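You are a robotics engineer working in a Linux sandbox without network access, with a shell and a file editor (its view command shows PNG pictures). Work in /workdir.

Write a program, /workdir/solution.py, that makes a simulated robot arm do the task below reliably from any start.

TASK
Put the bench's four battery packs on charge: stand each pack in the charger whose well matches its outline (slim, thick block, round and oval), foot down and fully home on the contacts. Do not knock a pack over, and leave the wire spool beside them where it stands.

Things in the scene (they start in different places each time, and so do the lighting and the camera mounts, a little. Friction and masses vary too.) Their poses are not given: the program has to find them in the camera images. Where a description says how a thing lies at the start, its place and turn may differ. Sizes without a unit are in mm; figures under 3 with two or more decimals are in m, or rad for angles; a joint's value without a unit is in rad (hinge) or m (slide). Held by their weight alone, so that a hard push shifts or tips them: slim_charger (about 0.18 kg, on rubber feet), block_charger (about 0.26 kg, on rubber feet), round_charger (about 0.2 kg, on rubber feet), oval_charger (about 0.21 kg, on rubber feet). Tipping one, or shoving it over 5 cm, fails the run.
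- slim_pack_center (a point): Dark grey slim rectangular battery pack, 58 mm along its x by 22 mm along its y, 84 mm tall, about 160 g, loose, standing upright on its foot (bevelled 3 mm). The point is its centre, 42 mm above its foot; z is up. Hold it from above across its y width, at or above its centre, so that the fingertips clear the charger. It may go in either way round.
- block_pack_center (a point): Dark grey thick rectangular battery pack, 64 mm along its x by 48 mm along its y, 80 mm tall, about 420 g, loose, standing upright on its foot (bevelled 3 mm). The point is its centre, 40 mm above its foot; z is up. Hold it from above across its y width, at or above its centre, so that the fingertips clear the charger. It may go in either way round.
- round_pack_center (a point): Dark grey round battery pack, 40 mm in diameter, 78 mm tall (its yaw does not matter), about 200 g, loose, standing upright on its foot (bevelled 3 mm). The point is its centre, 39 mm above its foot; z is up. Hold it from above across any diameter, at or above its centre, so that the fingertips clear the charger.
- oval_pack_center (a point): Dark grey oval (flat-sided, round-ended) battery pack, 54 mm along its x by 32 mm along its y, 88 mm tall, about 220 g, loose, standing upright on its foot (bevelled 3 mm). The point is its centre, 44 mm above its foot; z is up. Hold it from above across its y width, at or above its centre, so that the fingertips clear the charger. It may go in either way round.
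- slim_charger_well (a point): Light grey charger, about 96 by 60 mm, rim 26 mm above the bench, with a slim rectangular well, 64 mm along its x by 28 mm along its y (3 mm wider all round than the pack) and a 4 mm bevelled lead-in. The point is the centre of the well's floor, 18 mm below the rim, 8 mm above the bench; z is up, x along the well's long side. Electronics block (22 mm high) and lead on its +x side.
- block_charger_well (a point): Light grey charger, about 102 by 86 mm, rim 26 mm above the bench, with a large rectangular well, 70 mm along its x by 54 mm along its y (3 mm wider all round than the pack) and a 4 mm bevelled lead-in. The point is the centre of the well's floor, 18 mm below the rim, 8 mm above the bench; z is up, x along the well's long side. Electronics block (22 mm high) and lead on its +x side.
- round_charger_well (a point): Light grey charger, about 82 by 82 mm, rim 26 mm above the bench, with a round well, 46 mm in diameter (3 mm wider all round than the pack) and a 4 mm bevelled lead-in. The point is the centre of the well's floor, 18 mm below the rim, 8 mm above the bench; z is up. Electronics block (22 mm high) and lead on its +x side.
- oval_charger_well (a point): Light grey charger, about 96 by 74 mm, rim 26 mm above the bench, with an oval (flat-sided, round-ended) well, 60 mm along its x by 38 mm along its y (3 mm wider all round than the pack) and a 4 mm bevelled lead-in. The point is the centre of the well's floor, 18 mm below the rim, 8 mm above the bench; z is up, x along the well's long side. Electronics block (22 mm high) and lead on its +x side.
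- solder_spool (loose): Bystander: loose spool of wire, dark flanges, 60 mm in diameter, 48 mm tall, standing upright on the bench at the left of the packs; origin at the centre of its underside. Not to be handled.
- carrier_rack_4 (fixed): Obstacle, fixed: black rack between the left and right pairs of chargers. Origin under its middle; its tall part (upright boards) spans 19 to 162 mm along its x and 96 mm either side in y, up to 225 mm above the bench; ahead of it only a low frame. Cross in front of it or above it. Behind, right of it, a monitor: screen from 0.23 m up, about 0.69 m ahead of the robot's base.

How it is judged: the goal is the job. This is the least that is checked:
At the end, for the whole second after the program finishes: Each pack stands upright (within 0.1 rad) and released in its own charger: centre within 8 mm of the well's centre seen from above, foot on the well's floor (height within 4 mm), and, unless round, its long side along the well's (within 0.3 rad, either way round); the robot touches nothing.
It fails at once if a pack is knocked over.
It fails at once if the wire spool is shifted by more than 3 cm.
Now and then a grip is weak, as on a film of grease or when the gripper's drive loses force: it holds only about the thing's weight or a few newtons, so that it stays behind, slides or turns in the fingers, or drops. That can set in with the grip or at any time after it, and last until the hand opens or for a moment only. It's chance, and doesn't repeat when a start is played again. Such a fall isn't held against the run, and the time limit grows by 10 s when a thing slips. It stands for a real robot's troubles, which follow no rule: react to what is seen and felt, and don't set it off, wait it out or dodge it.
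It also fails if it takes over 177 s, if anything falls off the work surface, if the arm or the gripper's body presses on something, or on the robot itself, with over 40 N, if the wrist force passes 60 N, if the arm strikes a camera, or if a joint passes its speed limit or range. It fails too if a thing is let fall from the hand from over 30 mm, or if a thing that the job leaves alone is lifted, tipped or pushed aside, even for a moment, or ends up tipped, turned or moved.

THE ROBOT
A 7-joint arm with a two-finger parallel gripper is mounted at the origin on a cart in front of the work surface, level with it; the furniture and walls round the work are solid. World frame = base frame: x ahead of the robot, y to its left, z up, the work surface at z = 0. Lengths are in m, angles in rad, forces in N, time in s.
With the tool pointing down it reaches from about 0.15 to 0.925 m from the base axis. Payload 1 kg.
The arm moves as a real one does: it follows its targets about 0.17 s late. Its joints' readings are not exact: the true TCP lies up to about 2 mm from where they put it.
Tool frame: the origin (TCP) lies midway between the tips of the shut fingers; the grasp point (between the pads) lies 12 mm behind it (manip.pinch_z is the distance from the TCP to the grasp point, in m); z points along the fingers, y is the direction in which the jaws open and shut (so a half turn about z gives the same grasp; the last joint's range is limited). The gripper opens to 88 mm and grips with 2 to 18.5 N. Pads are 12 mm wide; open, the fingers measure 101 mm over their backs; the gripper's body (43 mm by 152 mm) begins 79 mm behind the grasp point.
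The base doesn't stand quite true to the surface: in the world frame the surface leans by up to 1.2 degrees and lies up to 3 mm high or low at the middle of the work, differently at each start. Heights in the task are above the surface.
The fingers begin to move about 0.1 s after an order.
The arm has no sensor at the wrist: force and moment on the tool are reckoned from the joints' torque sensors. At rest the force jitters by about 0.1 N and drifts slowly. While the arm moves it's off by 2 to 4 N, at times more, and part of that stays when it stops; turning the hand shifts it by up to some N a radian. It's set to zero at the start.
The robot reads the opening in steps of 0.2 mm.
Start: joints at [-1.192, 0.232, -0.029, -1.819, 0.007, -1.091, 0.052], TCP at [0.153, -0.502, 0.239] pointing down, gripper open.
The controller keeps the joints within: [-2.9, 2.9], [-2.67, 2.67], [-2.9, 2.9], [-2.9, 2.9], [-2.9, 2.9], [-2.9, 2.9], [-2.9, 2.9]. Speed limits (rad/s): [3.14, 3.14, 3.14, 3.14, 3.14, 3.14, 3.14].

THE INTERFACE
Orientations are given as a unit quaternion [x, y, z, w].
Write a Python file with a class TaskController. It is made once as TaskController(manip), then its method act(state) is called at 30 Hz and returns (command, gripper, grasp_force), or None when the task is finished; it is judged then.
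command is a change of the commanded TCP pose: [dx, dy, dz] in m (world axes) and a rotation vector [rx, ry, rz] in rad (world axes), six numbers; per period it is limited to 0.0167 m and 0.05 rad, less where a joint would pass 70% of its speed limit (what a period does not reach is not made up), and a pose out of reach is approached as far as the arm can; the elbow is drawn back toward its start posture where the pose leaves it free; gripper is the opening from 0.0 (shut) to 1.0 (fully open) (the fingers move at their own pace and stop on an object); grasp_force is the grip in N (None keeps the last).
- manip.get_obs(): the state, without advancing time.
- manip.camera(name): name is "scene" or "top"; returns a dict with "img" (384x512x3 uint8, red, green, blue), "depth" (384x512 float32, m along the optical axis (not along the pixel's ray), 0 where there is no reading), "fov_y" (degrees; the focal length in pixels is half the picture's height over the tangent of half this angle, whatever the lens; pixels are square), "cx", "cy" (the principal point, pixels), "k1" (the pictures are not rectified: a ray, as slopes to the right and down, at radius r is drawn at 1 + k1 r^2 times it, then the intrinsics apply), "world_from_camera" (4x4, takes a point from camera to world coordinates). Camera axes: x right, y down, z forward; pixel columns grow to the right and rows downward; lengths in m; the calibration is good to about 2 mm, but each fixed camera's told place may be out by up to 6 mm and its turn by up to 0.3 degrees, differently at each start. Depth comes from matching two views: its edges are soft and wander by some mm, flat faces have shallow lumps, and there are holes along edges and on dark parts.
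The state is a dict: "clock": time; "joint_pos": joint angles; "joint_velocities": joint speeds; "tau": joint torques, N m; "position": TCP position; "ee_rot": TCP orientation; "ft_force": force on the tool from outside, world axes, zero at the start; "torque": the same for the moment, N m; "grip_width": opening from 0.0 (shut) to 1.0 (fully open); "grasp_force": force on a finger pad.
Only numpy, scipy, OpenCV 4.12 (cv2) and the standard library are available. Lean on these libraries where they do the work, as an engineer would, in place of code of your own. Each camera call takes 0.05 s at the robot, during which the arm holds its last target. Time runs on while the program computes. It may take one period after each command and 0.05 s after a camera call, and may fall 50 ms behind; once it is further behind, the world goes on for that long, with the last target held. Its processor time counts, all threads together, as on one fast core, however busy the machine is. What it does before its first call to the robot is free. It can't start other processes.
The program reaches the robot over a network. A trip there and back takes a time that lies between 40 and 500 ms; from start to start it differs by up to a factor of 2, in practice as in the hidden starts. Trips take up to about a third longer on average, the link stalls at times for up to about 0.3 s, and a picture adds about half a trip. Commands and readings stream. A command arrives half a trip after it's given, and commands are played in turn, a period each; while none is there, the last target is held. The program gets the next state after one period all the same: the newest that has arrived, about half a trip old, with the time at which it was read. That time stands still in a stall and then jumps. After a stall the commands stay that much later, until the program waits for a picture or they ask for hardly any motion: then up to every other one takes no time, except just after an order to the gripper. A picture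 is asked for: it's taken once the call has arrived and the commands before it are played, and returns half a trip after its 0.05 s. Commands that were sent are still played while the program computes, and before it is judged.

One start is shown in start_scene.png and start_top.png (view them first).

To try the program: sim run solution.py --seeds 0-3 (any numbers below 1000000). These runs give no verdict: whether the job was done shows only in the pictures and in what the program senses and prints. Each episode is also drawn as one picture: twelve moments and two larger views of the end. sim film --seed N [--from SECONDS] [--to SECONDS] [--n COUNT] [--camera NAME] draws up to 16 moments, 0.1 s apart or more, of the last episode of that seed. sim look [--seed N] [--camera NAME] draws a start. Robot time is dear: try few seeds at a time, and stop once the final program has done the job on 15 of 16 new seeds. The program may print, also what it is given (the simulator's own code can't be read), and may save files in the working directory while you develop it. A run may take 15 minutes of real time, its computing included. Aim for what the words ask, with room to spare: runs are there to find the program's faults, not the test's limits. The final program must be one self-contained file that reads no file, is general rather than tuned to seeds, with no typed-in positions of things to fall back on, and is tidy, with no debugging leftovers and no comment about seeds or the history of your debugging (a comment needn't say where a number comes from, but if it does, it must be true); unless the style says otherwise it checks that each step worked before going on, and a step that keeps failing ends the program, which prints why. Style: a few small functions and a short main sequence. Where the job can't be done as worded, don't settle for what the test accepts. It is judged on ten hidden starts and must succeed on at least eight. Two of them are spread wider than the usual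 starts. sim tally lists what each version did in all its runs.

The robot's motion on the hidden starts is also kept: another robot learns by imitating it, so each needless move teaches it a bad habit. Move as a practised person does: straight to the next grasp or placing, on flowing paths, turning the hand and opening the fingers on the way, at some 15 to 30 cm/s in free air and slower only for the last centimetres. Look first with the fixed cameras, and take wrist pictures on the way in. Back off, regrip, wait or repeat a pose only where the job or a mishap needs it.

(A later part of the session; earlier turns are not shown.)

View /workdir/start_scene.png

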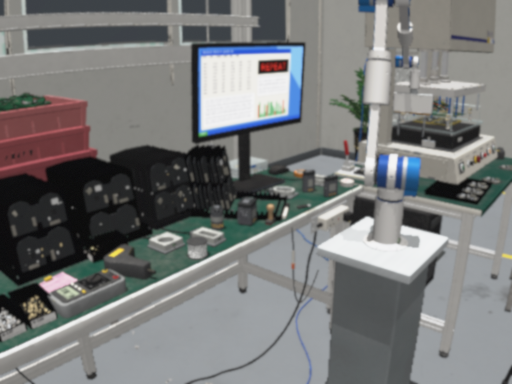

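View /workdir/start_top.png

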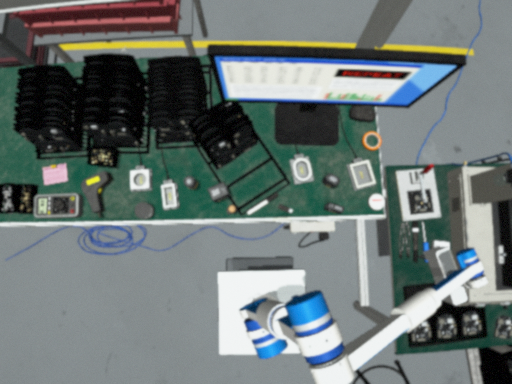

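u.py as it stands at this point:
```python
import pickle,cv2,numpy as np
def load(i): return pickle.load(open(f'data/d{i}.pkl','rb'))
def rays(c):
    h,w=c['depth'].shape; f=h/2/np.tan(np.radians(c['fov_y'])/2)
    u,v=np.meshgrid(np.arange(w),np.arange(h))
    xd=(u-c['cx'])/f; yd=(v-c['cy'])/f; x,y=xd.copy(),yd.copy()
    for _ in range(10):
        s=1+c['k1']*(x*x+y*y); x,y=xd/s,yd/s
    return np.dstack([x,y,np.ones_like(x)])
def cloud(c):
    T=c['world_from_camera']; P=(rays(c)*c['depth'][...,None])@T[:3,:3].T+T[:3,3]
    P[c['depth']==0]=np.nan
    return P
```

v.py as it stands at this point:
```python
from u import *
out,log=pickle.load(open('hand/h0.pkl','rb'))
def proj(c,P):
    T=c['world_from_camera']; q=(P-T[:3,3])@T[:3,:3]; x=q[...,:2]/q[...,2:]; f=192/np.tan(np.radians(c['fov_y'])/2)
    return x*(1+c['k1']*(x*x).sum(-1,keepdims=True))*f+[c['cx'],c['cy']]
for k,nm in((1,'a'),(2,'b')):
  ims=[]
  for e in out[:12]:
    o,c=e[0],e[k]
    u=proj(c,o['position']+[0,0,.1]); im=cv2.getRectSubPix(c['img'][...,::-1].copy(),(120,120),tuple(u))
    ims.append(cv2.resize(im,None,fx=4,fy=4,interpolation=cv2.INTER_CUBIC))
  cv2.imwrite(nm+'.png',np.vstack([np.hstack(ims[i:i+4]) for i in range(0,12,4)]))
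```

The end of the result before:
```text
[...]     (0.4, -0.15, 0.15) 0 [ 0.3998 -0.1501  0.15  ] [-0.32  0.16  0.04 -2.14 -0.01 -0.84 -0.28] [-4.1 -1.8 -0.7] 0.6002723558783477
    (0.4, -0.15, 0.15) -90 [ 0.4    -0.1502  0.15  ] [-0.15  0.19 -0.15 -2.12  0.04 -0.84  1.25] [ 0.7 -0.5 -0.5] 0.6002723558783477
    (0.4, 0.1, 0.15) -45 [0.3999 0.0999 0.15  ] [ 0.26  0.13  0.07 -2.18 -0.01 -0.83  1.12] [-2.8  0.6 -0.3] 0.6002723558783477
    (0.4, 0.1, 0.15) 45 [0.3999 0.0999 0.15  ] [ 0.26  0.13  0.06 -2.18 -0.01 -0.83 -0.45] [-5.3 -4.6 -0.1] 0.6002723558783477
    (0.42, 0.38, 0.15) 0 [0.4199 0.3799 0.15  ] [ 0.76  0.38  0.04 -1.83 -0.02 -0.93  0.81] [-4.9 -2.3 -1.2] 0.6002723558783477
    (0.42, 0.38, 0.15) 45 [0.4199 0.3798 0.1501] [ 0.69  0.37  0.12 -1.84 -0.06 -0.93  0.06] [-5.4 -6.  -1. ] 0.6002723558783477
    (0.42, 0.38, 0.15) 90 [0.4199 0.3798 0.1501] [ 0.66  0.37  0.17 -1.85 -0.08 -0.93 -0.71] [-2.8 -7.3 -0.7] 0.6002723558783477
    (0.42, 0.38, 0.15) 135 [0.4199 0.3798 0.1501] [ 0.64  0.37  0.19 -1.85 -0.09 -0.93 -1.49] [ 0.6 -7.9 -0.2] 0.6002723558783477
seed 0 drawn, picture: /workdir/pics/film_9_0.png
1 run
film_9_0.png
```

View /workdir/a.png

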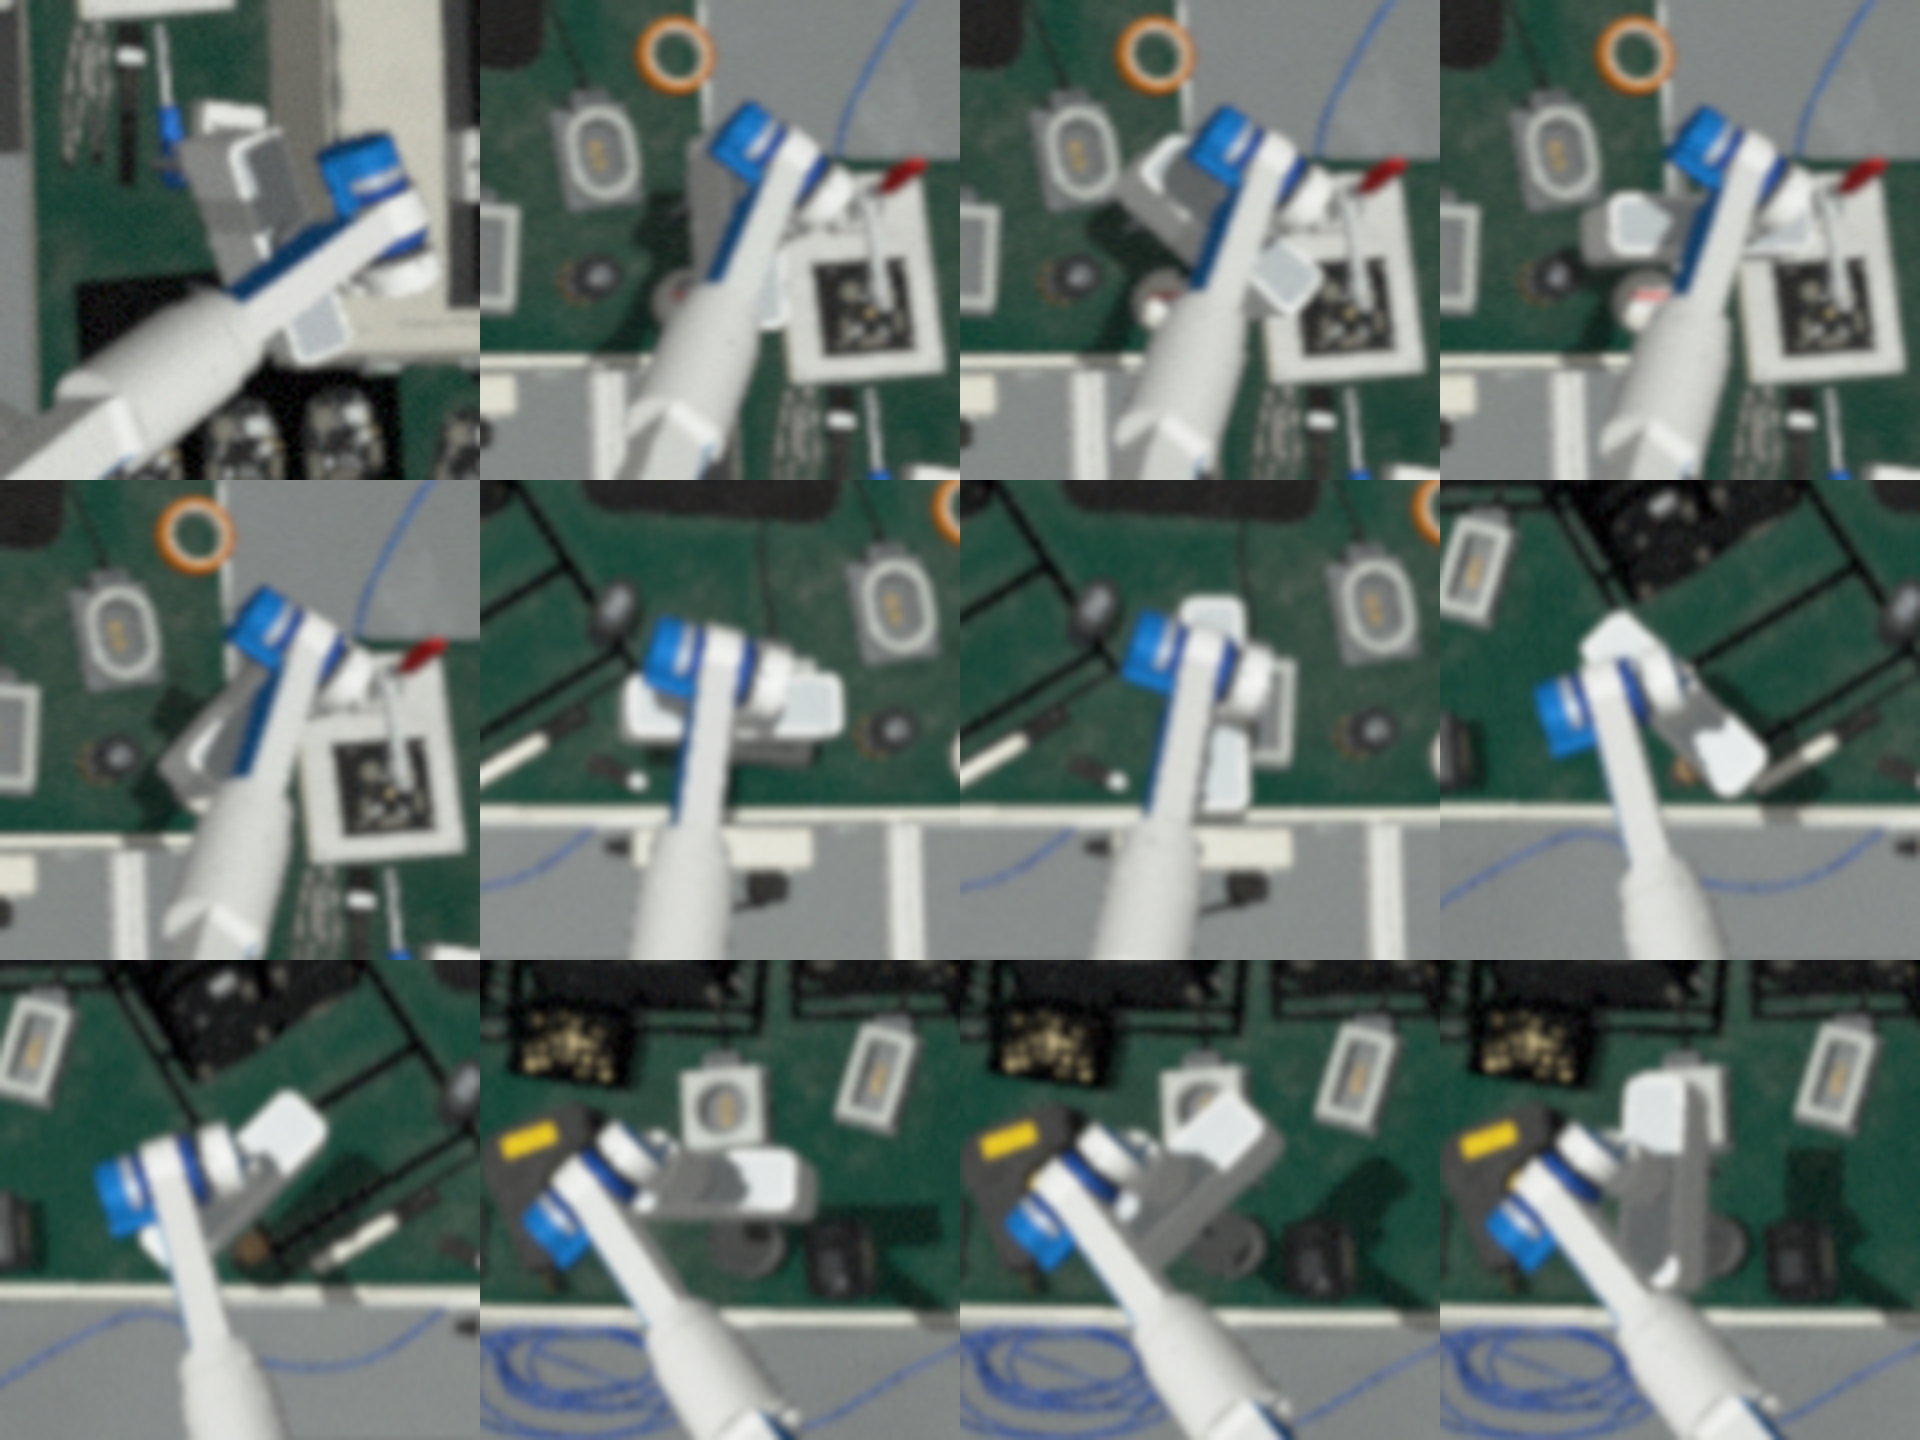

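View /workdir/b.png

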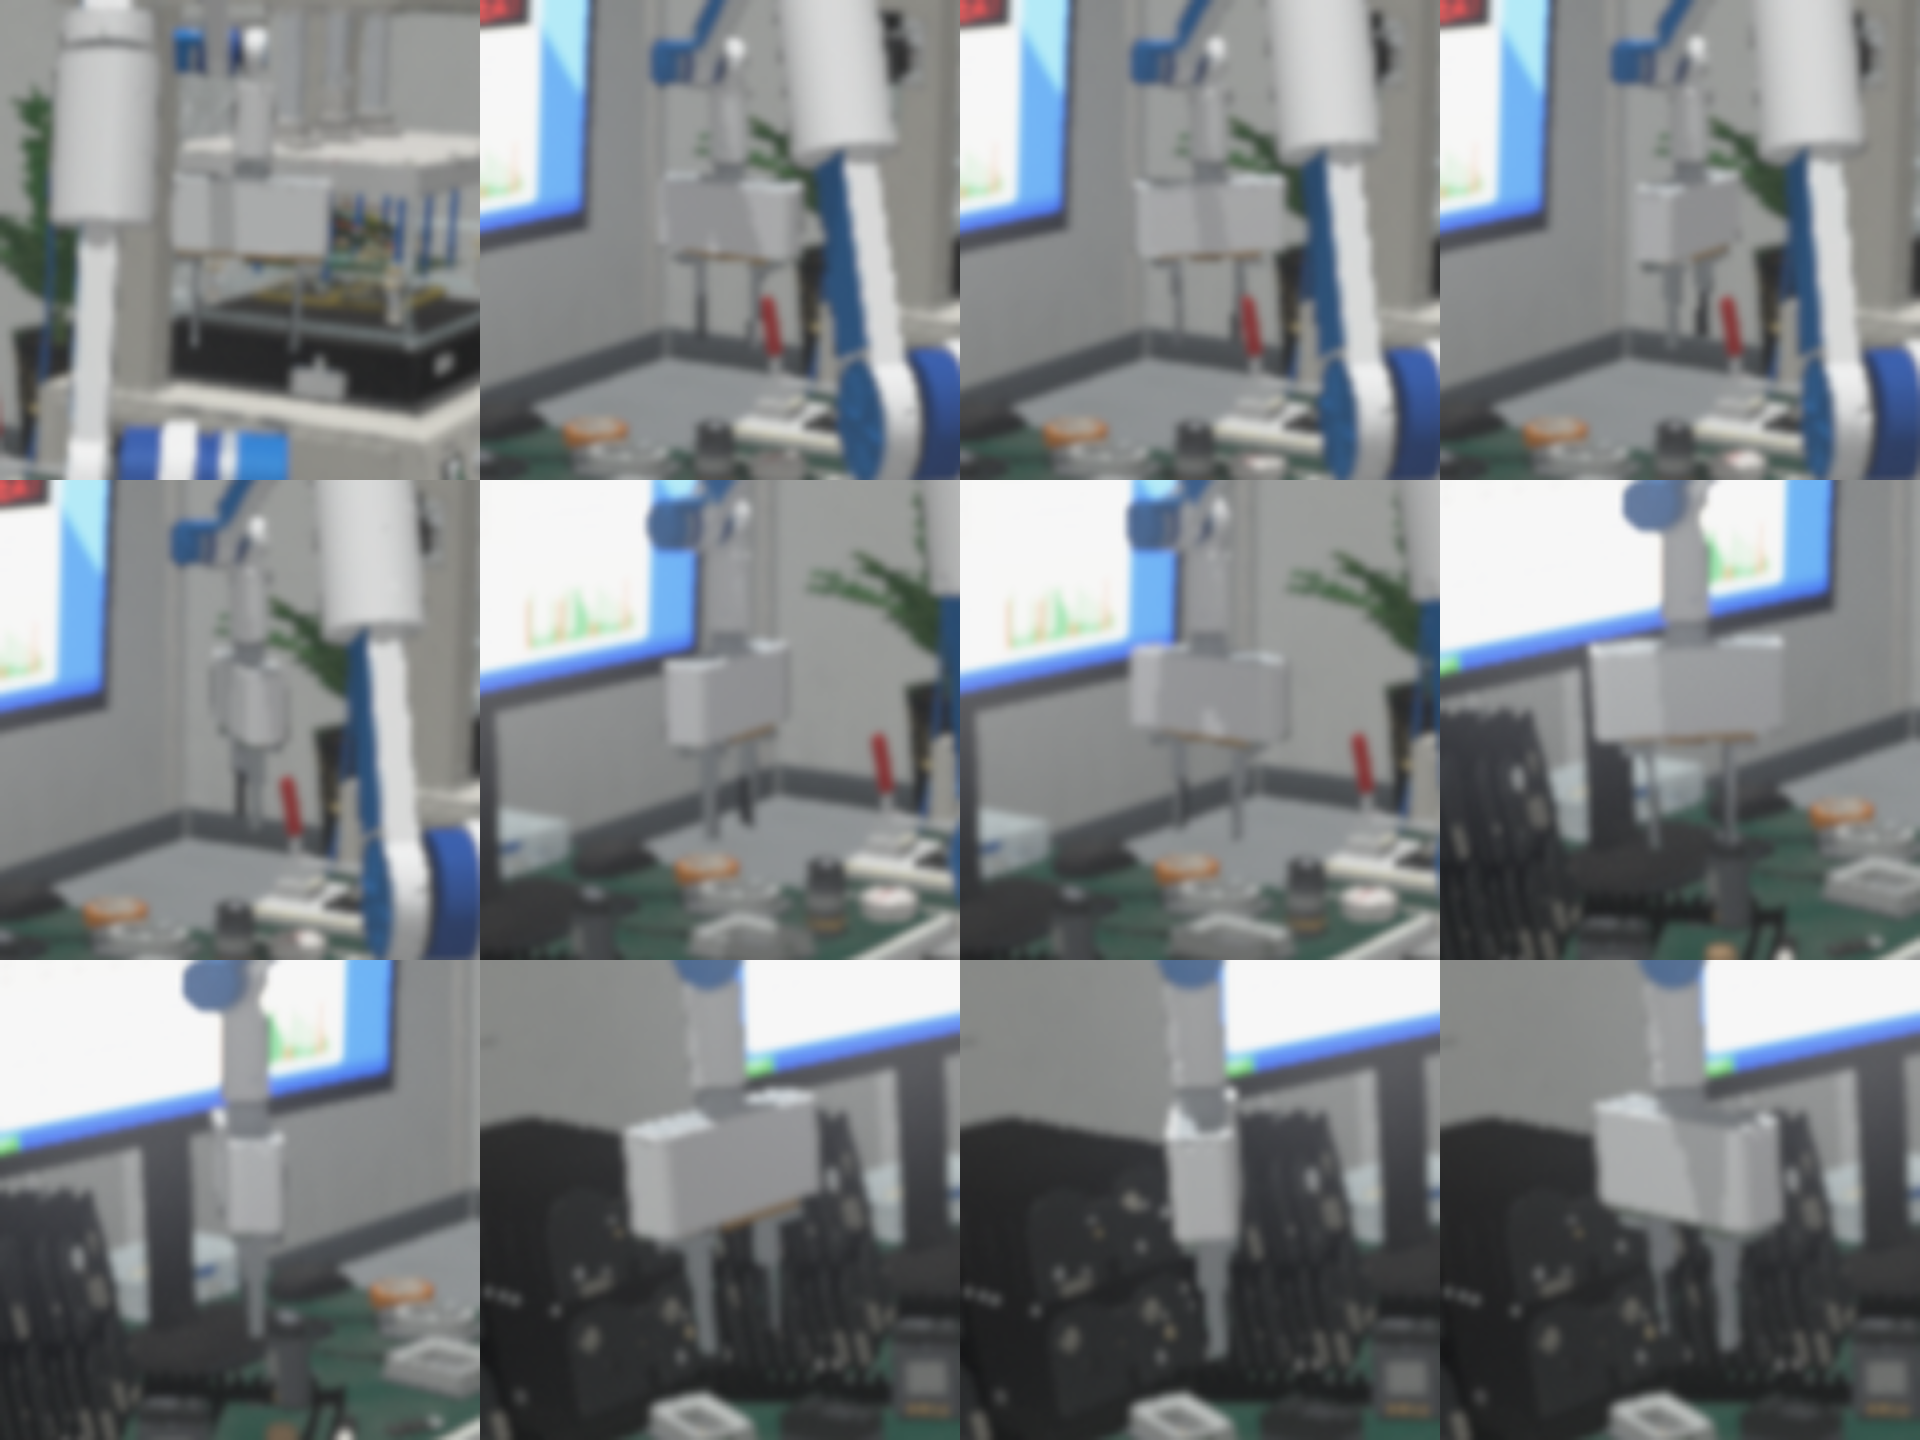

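```bash
cd /workdir; cat >> u.py <<'E'
from scipy.spatial.transform import Rotation as R
def proj(c,P):
    T=c['world_from_camera']; q=(P-T[:3,3])@T[:3,:3]; x=q[...,:2]/q[...,2:]; f=192/np.tan(np.radians(c['fov_y'])/2)
    return x*(1+c['k1']*(x*x).sum(-1,keepdims=True))*f+[c['cx'],c['cy']]
E
python3 -c "import matplotlib; print(matplotlib.__version__)"; cat > v.py <<'E'
from u import *
out,log=pickle.load(open('hand/h0.pkl','rb'))
rows=[]
for k in (1,2):
  ims=[np.full((900,600,3),(60,90,60),'u1') for _ in range(3)]
  for e in out:
    o,c=e[0],e[k]
    P=cloud(c).reshape(-1,3); col=c['img'].reshape(-1,3)[:,::-1]
    Q=(P-o['position'])@R.from_quat(o['ee_rot']).as_matrix()
    m=(np.abs(Q[:,:2]).max(1)<.12)&(Q[:,2]<.0)&(Q[:,2]>-.42)
    for q,cc in zip(Q[m],col[m]):
        cc=tuple(map(int,cc))
        cv2.circle(ims[0],(int(300+q[0]*2000),int(880+q[2]*2000)),1,cc,-1)
        cv2.circle(ims[1],(int(300+q[1]*2000),int(880+q[2]*2000)),1,cc,-1)
        if -.19<q[2]<-.1: cv2.circle(ims[2],(int(300+q[0]*3000),int(450+q[1]*3000)),1,cc,-1)
  for im in ims[:2]:
    for z in range(0,43,5): cv2.putText(im,str(z*10),(0,880-z*20),0,.5,(0,255,255))
  rows.append(np.hstack(ims))
cv2.imwrite('a.png',np.vstack(rows))
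for i in range(0,200,3):
    s,c=log[i]; print(round(s['clock'],2),s['position'].round(4),s['ft_force'].round(1),s['torque'].round(2),round(s['grip_width'],3),None if c is None else (c[:3]*30).round(2))
E
python3 v.py
```

View /workdir/a.png

View /workdir/pics/film_9_0.png

```text
0.0 [ 0.1526 -0.5022  0.2385] [0. 0. 0.] [-0. -0. -0.] 0.999 [ 0.01  0.   -0.  ]
0.69 [ 0.1526 -0.5023  0.2385] [-0.1 -0.1  0. ] [-0.04 -0.   -0.01] 0.999 [ 0.06  0.03 -0.02]
0.79 [ 0.1526 -0.5023  0.2385] [ 0. -0. -0.] [-0.01 -0.   -0.  ] 0.999 [ 0.1   0.05 -0.03]
0.89 [ 0.1526 -0.5023  0.2385] [ 0.  -0.1 -0.1] [-0.01  0.    0.  ] 0.991 [ 0.14  0.07 -0.05]
0.98 [ 0.1539 -0.5023  0.2385] [ 0.1  0.  -0.1] [ 0.01 -0.03 -0.01] 0.853 [ 0.17  0.08 -0.06]
1.09 [ 0.1585 -0.5006  0.2372] [-0.5 -0.4 -0. ] [-0.06  0.07 -0.01] 0.65 [ 0.2   0.09 -0.07]
1.18 [ 0.1655 -0.4971  0.2347] [-0.6 -0.2 -0.1] [-0.01  0.08  0.  ] 0.608 [ 0.22  0.1  -0.07]
1.28 [ 0.1791 -0.4908  0.2307] [-0.9 -0.4  0.7] [-0.05  0.11 -0.01] 0.6 [ 0.23  0.11 -0.08]
1.39 [ 0.1967 -0.483   0.2257] [-0.7  0.7 -1.4] [0.13 0.16 0.04] 0.6 [ 0.24  0.11 -0.08]
1.48 [ 0.2124 -0.4759  0.2206] [-0.8  0.  -0.5] [0.02 0.15 0.01] 0.6 [ 0.23  0.11 -0.08]
1.57 [ 0.2314 -0.4673  0.2144] [-1.4  0.2 -0.5] [ 0.05  0.26 -0.  ] 0.6 [ 0.23  0.1  -0.08]
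1.68 [ 0.2555 -0.4564  0.2064] [-0.7  0.7 -0.7] [0.13 0.14 0.03] 0.6 [ 0.21  0.1  -0.07]
1.78 [ 0.2807 -0.4449  0.1982] [-0.3  0.1 -0. ] [ 0.03  0.03 -0.  ] 0.6 [ 0.19  0.09 -0.06]
1.89 [ 0.3059 -0.4332  0.1897] [ 0.4  0.4 -0.6] [ 0.07 -0.02  0.03] 0.6 [ 0.16  0.08 -0.05]
1.99 [ 0.3279 -0.4218  0.1813] [ 0.5  0.3 -1. ] [ 0.04 -0.02  0.02] 0.6 [ 0.13  0.06 -0.04]
2.08 [ 0.3476 -0.4126  0.1746] [-0.4 -0.2 -0.8] [-0.03  0.11 -0.01] 0.6 [ 0.09  0.04 -0.03]
2.19 [ 0.3692 -0.4027  0.1675] [ 0.6 -0.2 -0.1] [-0.05 -0.09 -0.01] 0.6 [ 0.04  0.02 -0.01]
2.29 [ 0.3864 -0.3947  0.1618] [-0.6  0.5 -0.3] [0.08 0.11 0.01] 0.6 [0. 0. 0.]
2.39 [ 0.4005 -0.3882  0.1571] [-0.1 -0.2 -1.3] [-0.03  0.08 -0.02] 0.6 [0. 0. 0.]
2.49 [ 0.4109 -0.3833  0.1536] [ 0.5 -0.7 -1.4] [-0.1  -0.01 -0.03] 0.6 [0. 0. 0.]
2.59 [ 0.4173 -0.3804  0.1515] [ 1.1 -0.2 -0.5] [-0.04 -0.15 -0.01] 0.6 [0. 0. 0.]
2.69 [ 0.4199 -0.3793  0.1506] [ 0.9 -0.4 -0.5] [-0.07 -0.12 -0.02] 0.6 [0. 0. 0.]
2.8 [ 0.42   -0.3797  0.1504] [ 0.9 -0.4 -0.6] [-0.07 -0.11 -0.01] 0.6 [0. 0. 0.]
2.88 [ 0.4199 -0.38    0.1503] [ 0.9 -0.5 -0.6] [-0.07 -0.12 -0.01] 0.6 [0. 0. 0.]
3.7 [ 0.42   -0.3801  0.15  ] [ 1.1 -0.3 -0.5] [-0.04 -0.16 -0.01] 0.6 [0. 0. 0.]
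3.81 [ 0.42   -0.3801  0.15  ] [ 1.  -0.3 -0.6] [-0.05 -0.17  0.  ] 0.6 [0. 0. 0.]
3.9 [ 0.42   -0.3801  0.15  ] [ 1.1 -0.4 -0.5] [-0.04 -0.16  0.01] 0.6 [0. 0. 0.]
4.0 [ 0.42   -0.3801  0.15  ] [ 0.8 -0.  -0.4] [-0.01 -0.13  0.01] 0.6 [0. 0. 0.]
4.1 [ 0.4197 -0.3806  0.15  ] [ 0.6  0.3 -0.5] [ 0.06 -0.08  0.02] 0.6 [0. 0. 0.]
4.2 [ 0.4203 -0.3811  0.1498] [ 0.3  0.8 -0.3] [ 0.15 -0.03  0.04] 0.6 [0. 0. 0.]
4.28 [ 0.4206 -0.381   0.1496] [ 0.6  0.3 -0.6] [ 0.06 -0.06  0.  ] 0.6 [0. 0. 0.]
4.39 [ 0.4206 -0.381   0.1495] [-1.3  0.2 -1.3] [0.05 0.29 0.02] 0.6 [0. 0. 0.]
4.5 [ 0.4206 -0.3809  0.1494] [-1.1 -0.1  0.2] [-0.01  0.19  0.  ] 0.6 [0. 0. 0.]
4.61 [ 0.4206 -0.3809  0.1494] [-2.6  0.6 -0.2] [0.09 0.45 0.06] 0.6 [0. 0. 0.]
4.7 [ 0.4206 -0.3809  0.1495] [-2.6  0.7  0.1] [0.11 0.45 0.08] 0.6 [0. 0. 0.]
4.79 [ 0.4206 -0.3809  0.1495] [-3.1  0.3 -0.7] [0.04 0.55 0.08] 0.6 [0. 0. 0.]
4.89 [ 0.4206 -0.3809  0.1495] [-2.9  0.3 -0.7] [0.04 0.53 0.08] 0.6 [0. 0. 0.]
5.0 [ 0.4209 -0.3805  0.1495] [-3.2  0.2 -1. ] [0.   0.61 0.08] 0.6 [0. 0. 0.]
5.1 [ 0.4204 -0.3803  0.1497] [-3.1 -0.  -0.8] [-0.03  0.57  0.07] 0.6 [0. 0. 0.]
5.19 [ 0.4199 -0.3802  0.1497] [-3.2 -0.4 -0.5] [-0.08  0.58  0.06] 0.6 [0. 0. 0.]
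5.95 [ 0.4199 -0.3801  0.1502] [-2.7 -0.2 -0.9] [-0.06  0.51  0.05] 0.6 [0. 0. 0.]
6.07 [ 0.4199 -0.3801  0.1501] [-2.8 -0.1 -0.8] [-0.03  0.51  0.07] 0.6 [0. 0. 0.]
6.17 [ 0.4199 -0.3801  0.1501] [-2.7  0.  -0.8] [-0.02  0.48  0.07] 0.6 [0. 0. 0.]
6.26 [ 0.4199 -0.3801  0.15  ] [-2.6 -0.3 -1.2] [-0.08  0.5   0.05] 0.6 [0. 0. 0.]
6.37 [ 0.4198 -0.3808  0.1501] [-2.3  0.3 -0.6] [0.04 0.4  0.08] 0.6 [0. 0. 0.]
6.47 [ 0.4206 -0.3811  0.1499] [-3.5  0.2 -0.1] [0.03 0.6  0.11] 0.6 [0. 0. 0.]
6.56 [ 0.4207 -0.381   0.1495] [-4.1 -0.3 -0.6] [-0.06  0.71  0.13] 0.6 [0. 0. 0.]
6.67 [ 0.4207 -0.381   0.1494] [-4.5  0.4 -0.3] [0.06 0.78 0.18] 0.6 [0. 0. 0.]
6.77 [ 0.4208 -0.381   0.1494] [-5.1 -0.8 -1. ] [-0.17  0.88  0.18] 0.6 [0. 0. 0.]
6.86 [ 0.4208 -0.381   0.1494] [-5.2 -0.5 -0.9] [-0.12  0.9   0.21] 0.6 [0. 0. 0.]
6.97 [ 0.4208 -0.381   0.1494] [-5.6 -1.4 -0.1] [-0.25  0.94  0.23] 0.6 [0. 0. 0.]
7.06 [ 0.4208 -0.381   0.1494] [-5.7 -1.7 -0.6] [-0.31  0.99  0.23] 0.6 [0. 0. 0.]
7.17 [ 0.4209 -0.3805  0.1494] [-5.5 -1.4 -0.1] [-0.24  0.95  0.24] 0.6 [0. 0. 0.]
7.27 [ 0.4203 -0.3803  0.1493] [-5.  -1.2 -0.5] [-0.23  0.86  0.21] 0.6 [0. 0. 0.]
7.37 [ 0.4196 -0.38    0.1492] [-4.9 -1.7 -0.6] [-0.33  0.85  0.21] 0.6 [0. 0. 0.]
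8.15 [ 0.42   -0.3801  0.1502] [-4.  -1.1 -0.8] [-0.24  0.69  0.16] 0.6 [0. 0. 0.]
8.23 [ 0.4199 -0.3801  0.1501] [-4.  -1.3 -0.7] [-0.27  0.7   0.17] 0.6 [0. 0. 0.]
8.34 [ 0.4199 -0.3802  0.1501] [-4.1 -1.3 -0.6] [-0.24  0.72  0.16] 0.6 [0. 0. 0.]
8.44 [ 0.4199 -0.3802  0.15  ] [-4.4 -1.4 -0.5] [-0.27  0.76  0.18] 0.6 [0. 0. 0.]
8.54 [ 0.4197 -0.3804  0.1501] [-4.3 -1.2 -0.6] [-0.24  0.75  0.18] 0.6 [0. 0. 0.]
8.63 [ 0.42   -0.3809  0.1501] [-5.3 -2.4 -0.9] [-0.45  0.92  0.23] 0.6 [0. 0. 0.]
8.74 [ 0.4206 -0.3811  0.1498] [-5.1 -2.4 -0.5] [-0.42  0.89  0.24] 0.6 [0. 0. 0.]
8.83 [ 0.4206 -0.381   0.1495] [-5.6 -2.8 -0.4] [-0.49  0.95  0.26] 0.6 [0. 0. 0.]
8.95 [ 0.4206 -0.3809  0.1494] [-6.4 -4.5 -0.2] [-0.77  1.08  0.34] 0.6 [0. 0. 0.]
9.04 [ 0.4206 -0.3809  0.1494] [-6.2 -5.  -0.6] [-0.89  1.05  0.35] 0.6 [0. 0. 0.]
9.14 [ 0.4206 -0.3809  0.1494] [-5.6 -4.8 -0.5] [-0.87  0.95  0.34] 0.6 [0. 0. 0.]
9.25 [ 0.4206 -0.3809  0.1494] [-5.6 -5.1  0.3] [-0.87  0.97  0.34] 0.6 [0. 0. 0.]
Traceback (most recent call last):
  File "<string>", line 1, in <module>
    import matplotlib; print(matplotlib.__version__)
    ^^^^^^^^^^^^^^^^^
ModuleNotFoundError: No module named 'matplotlib'
```

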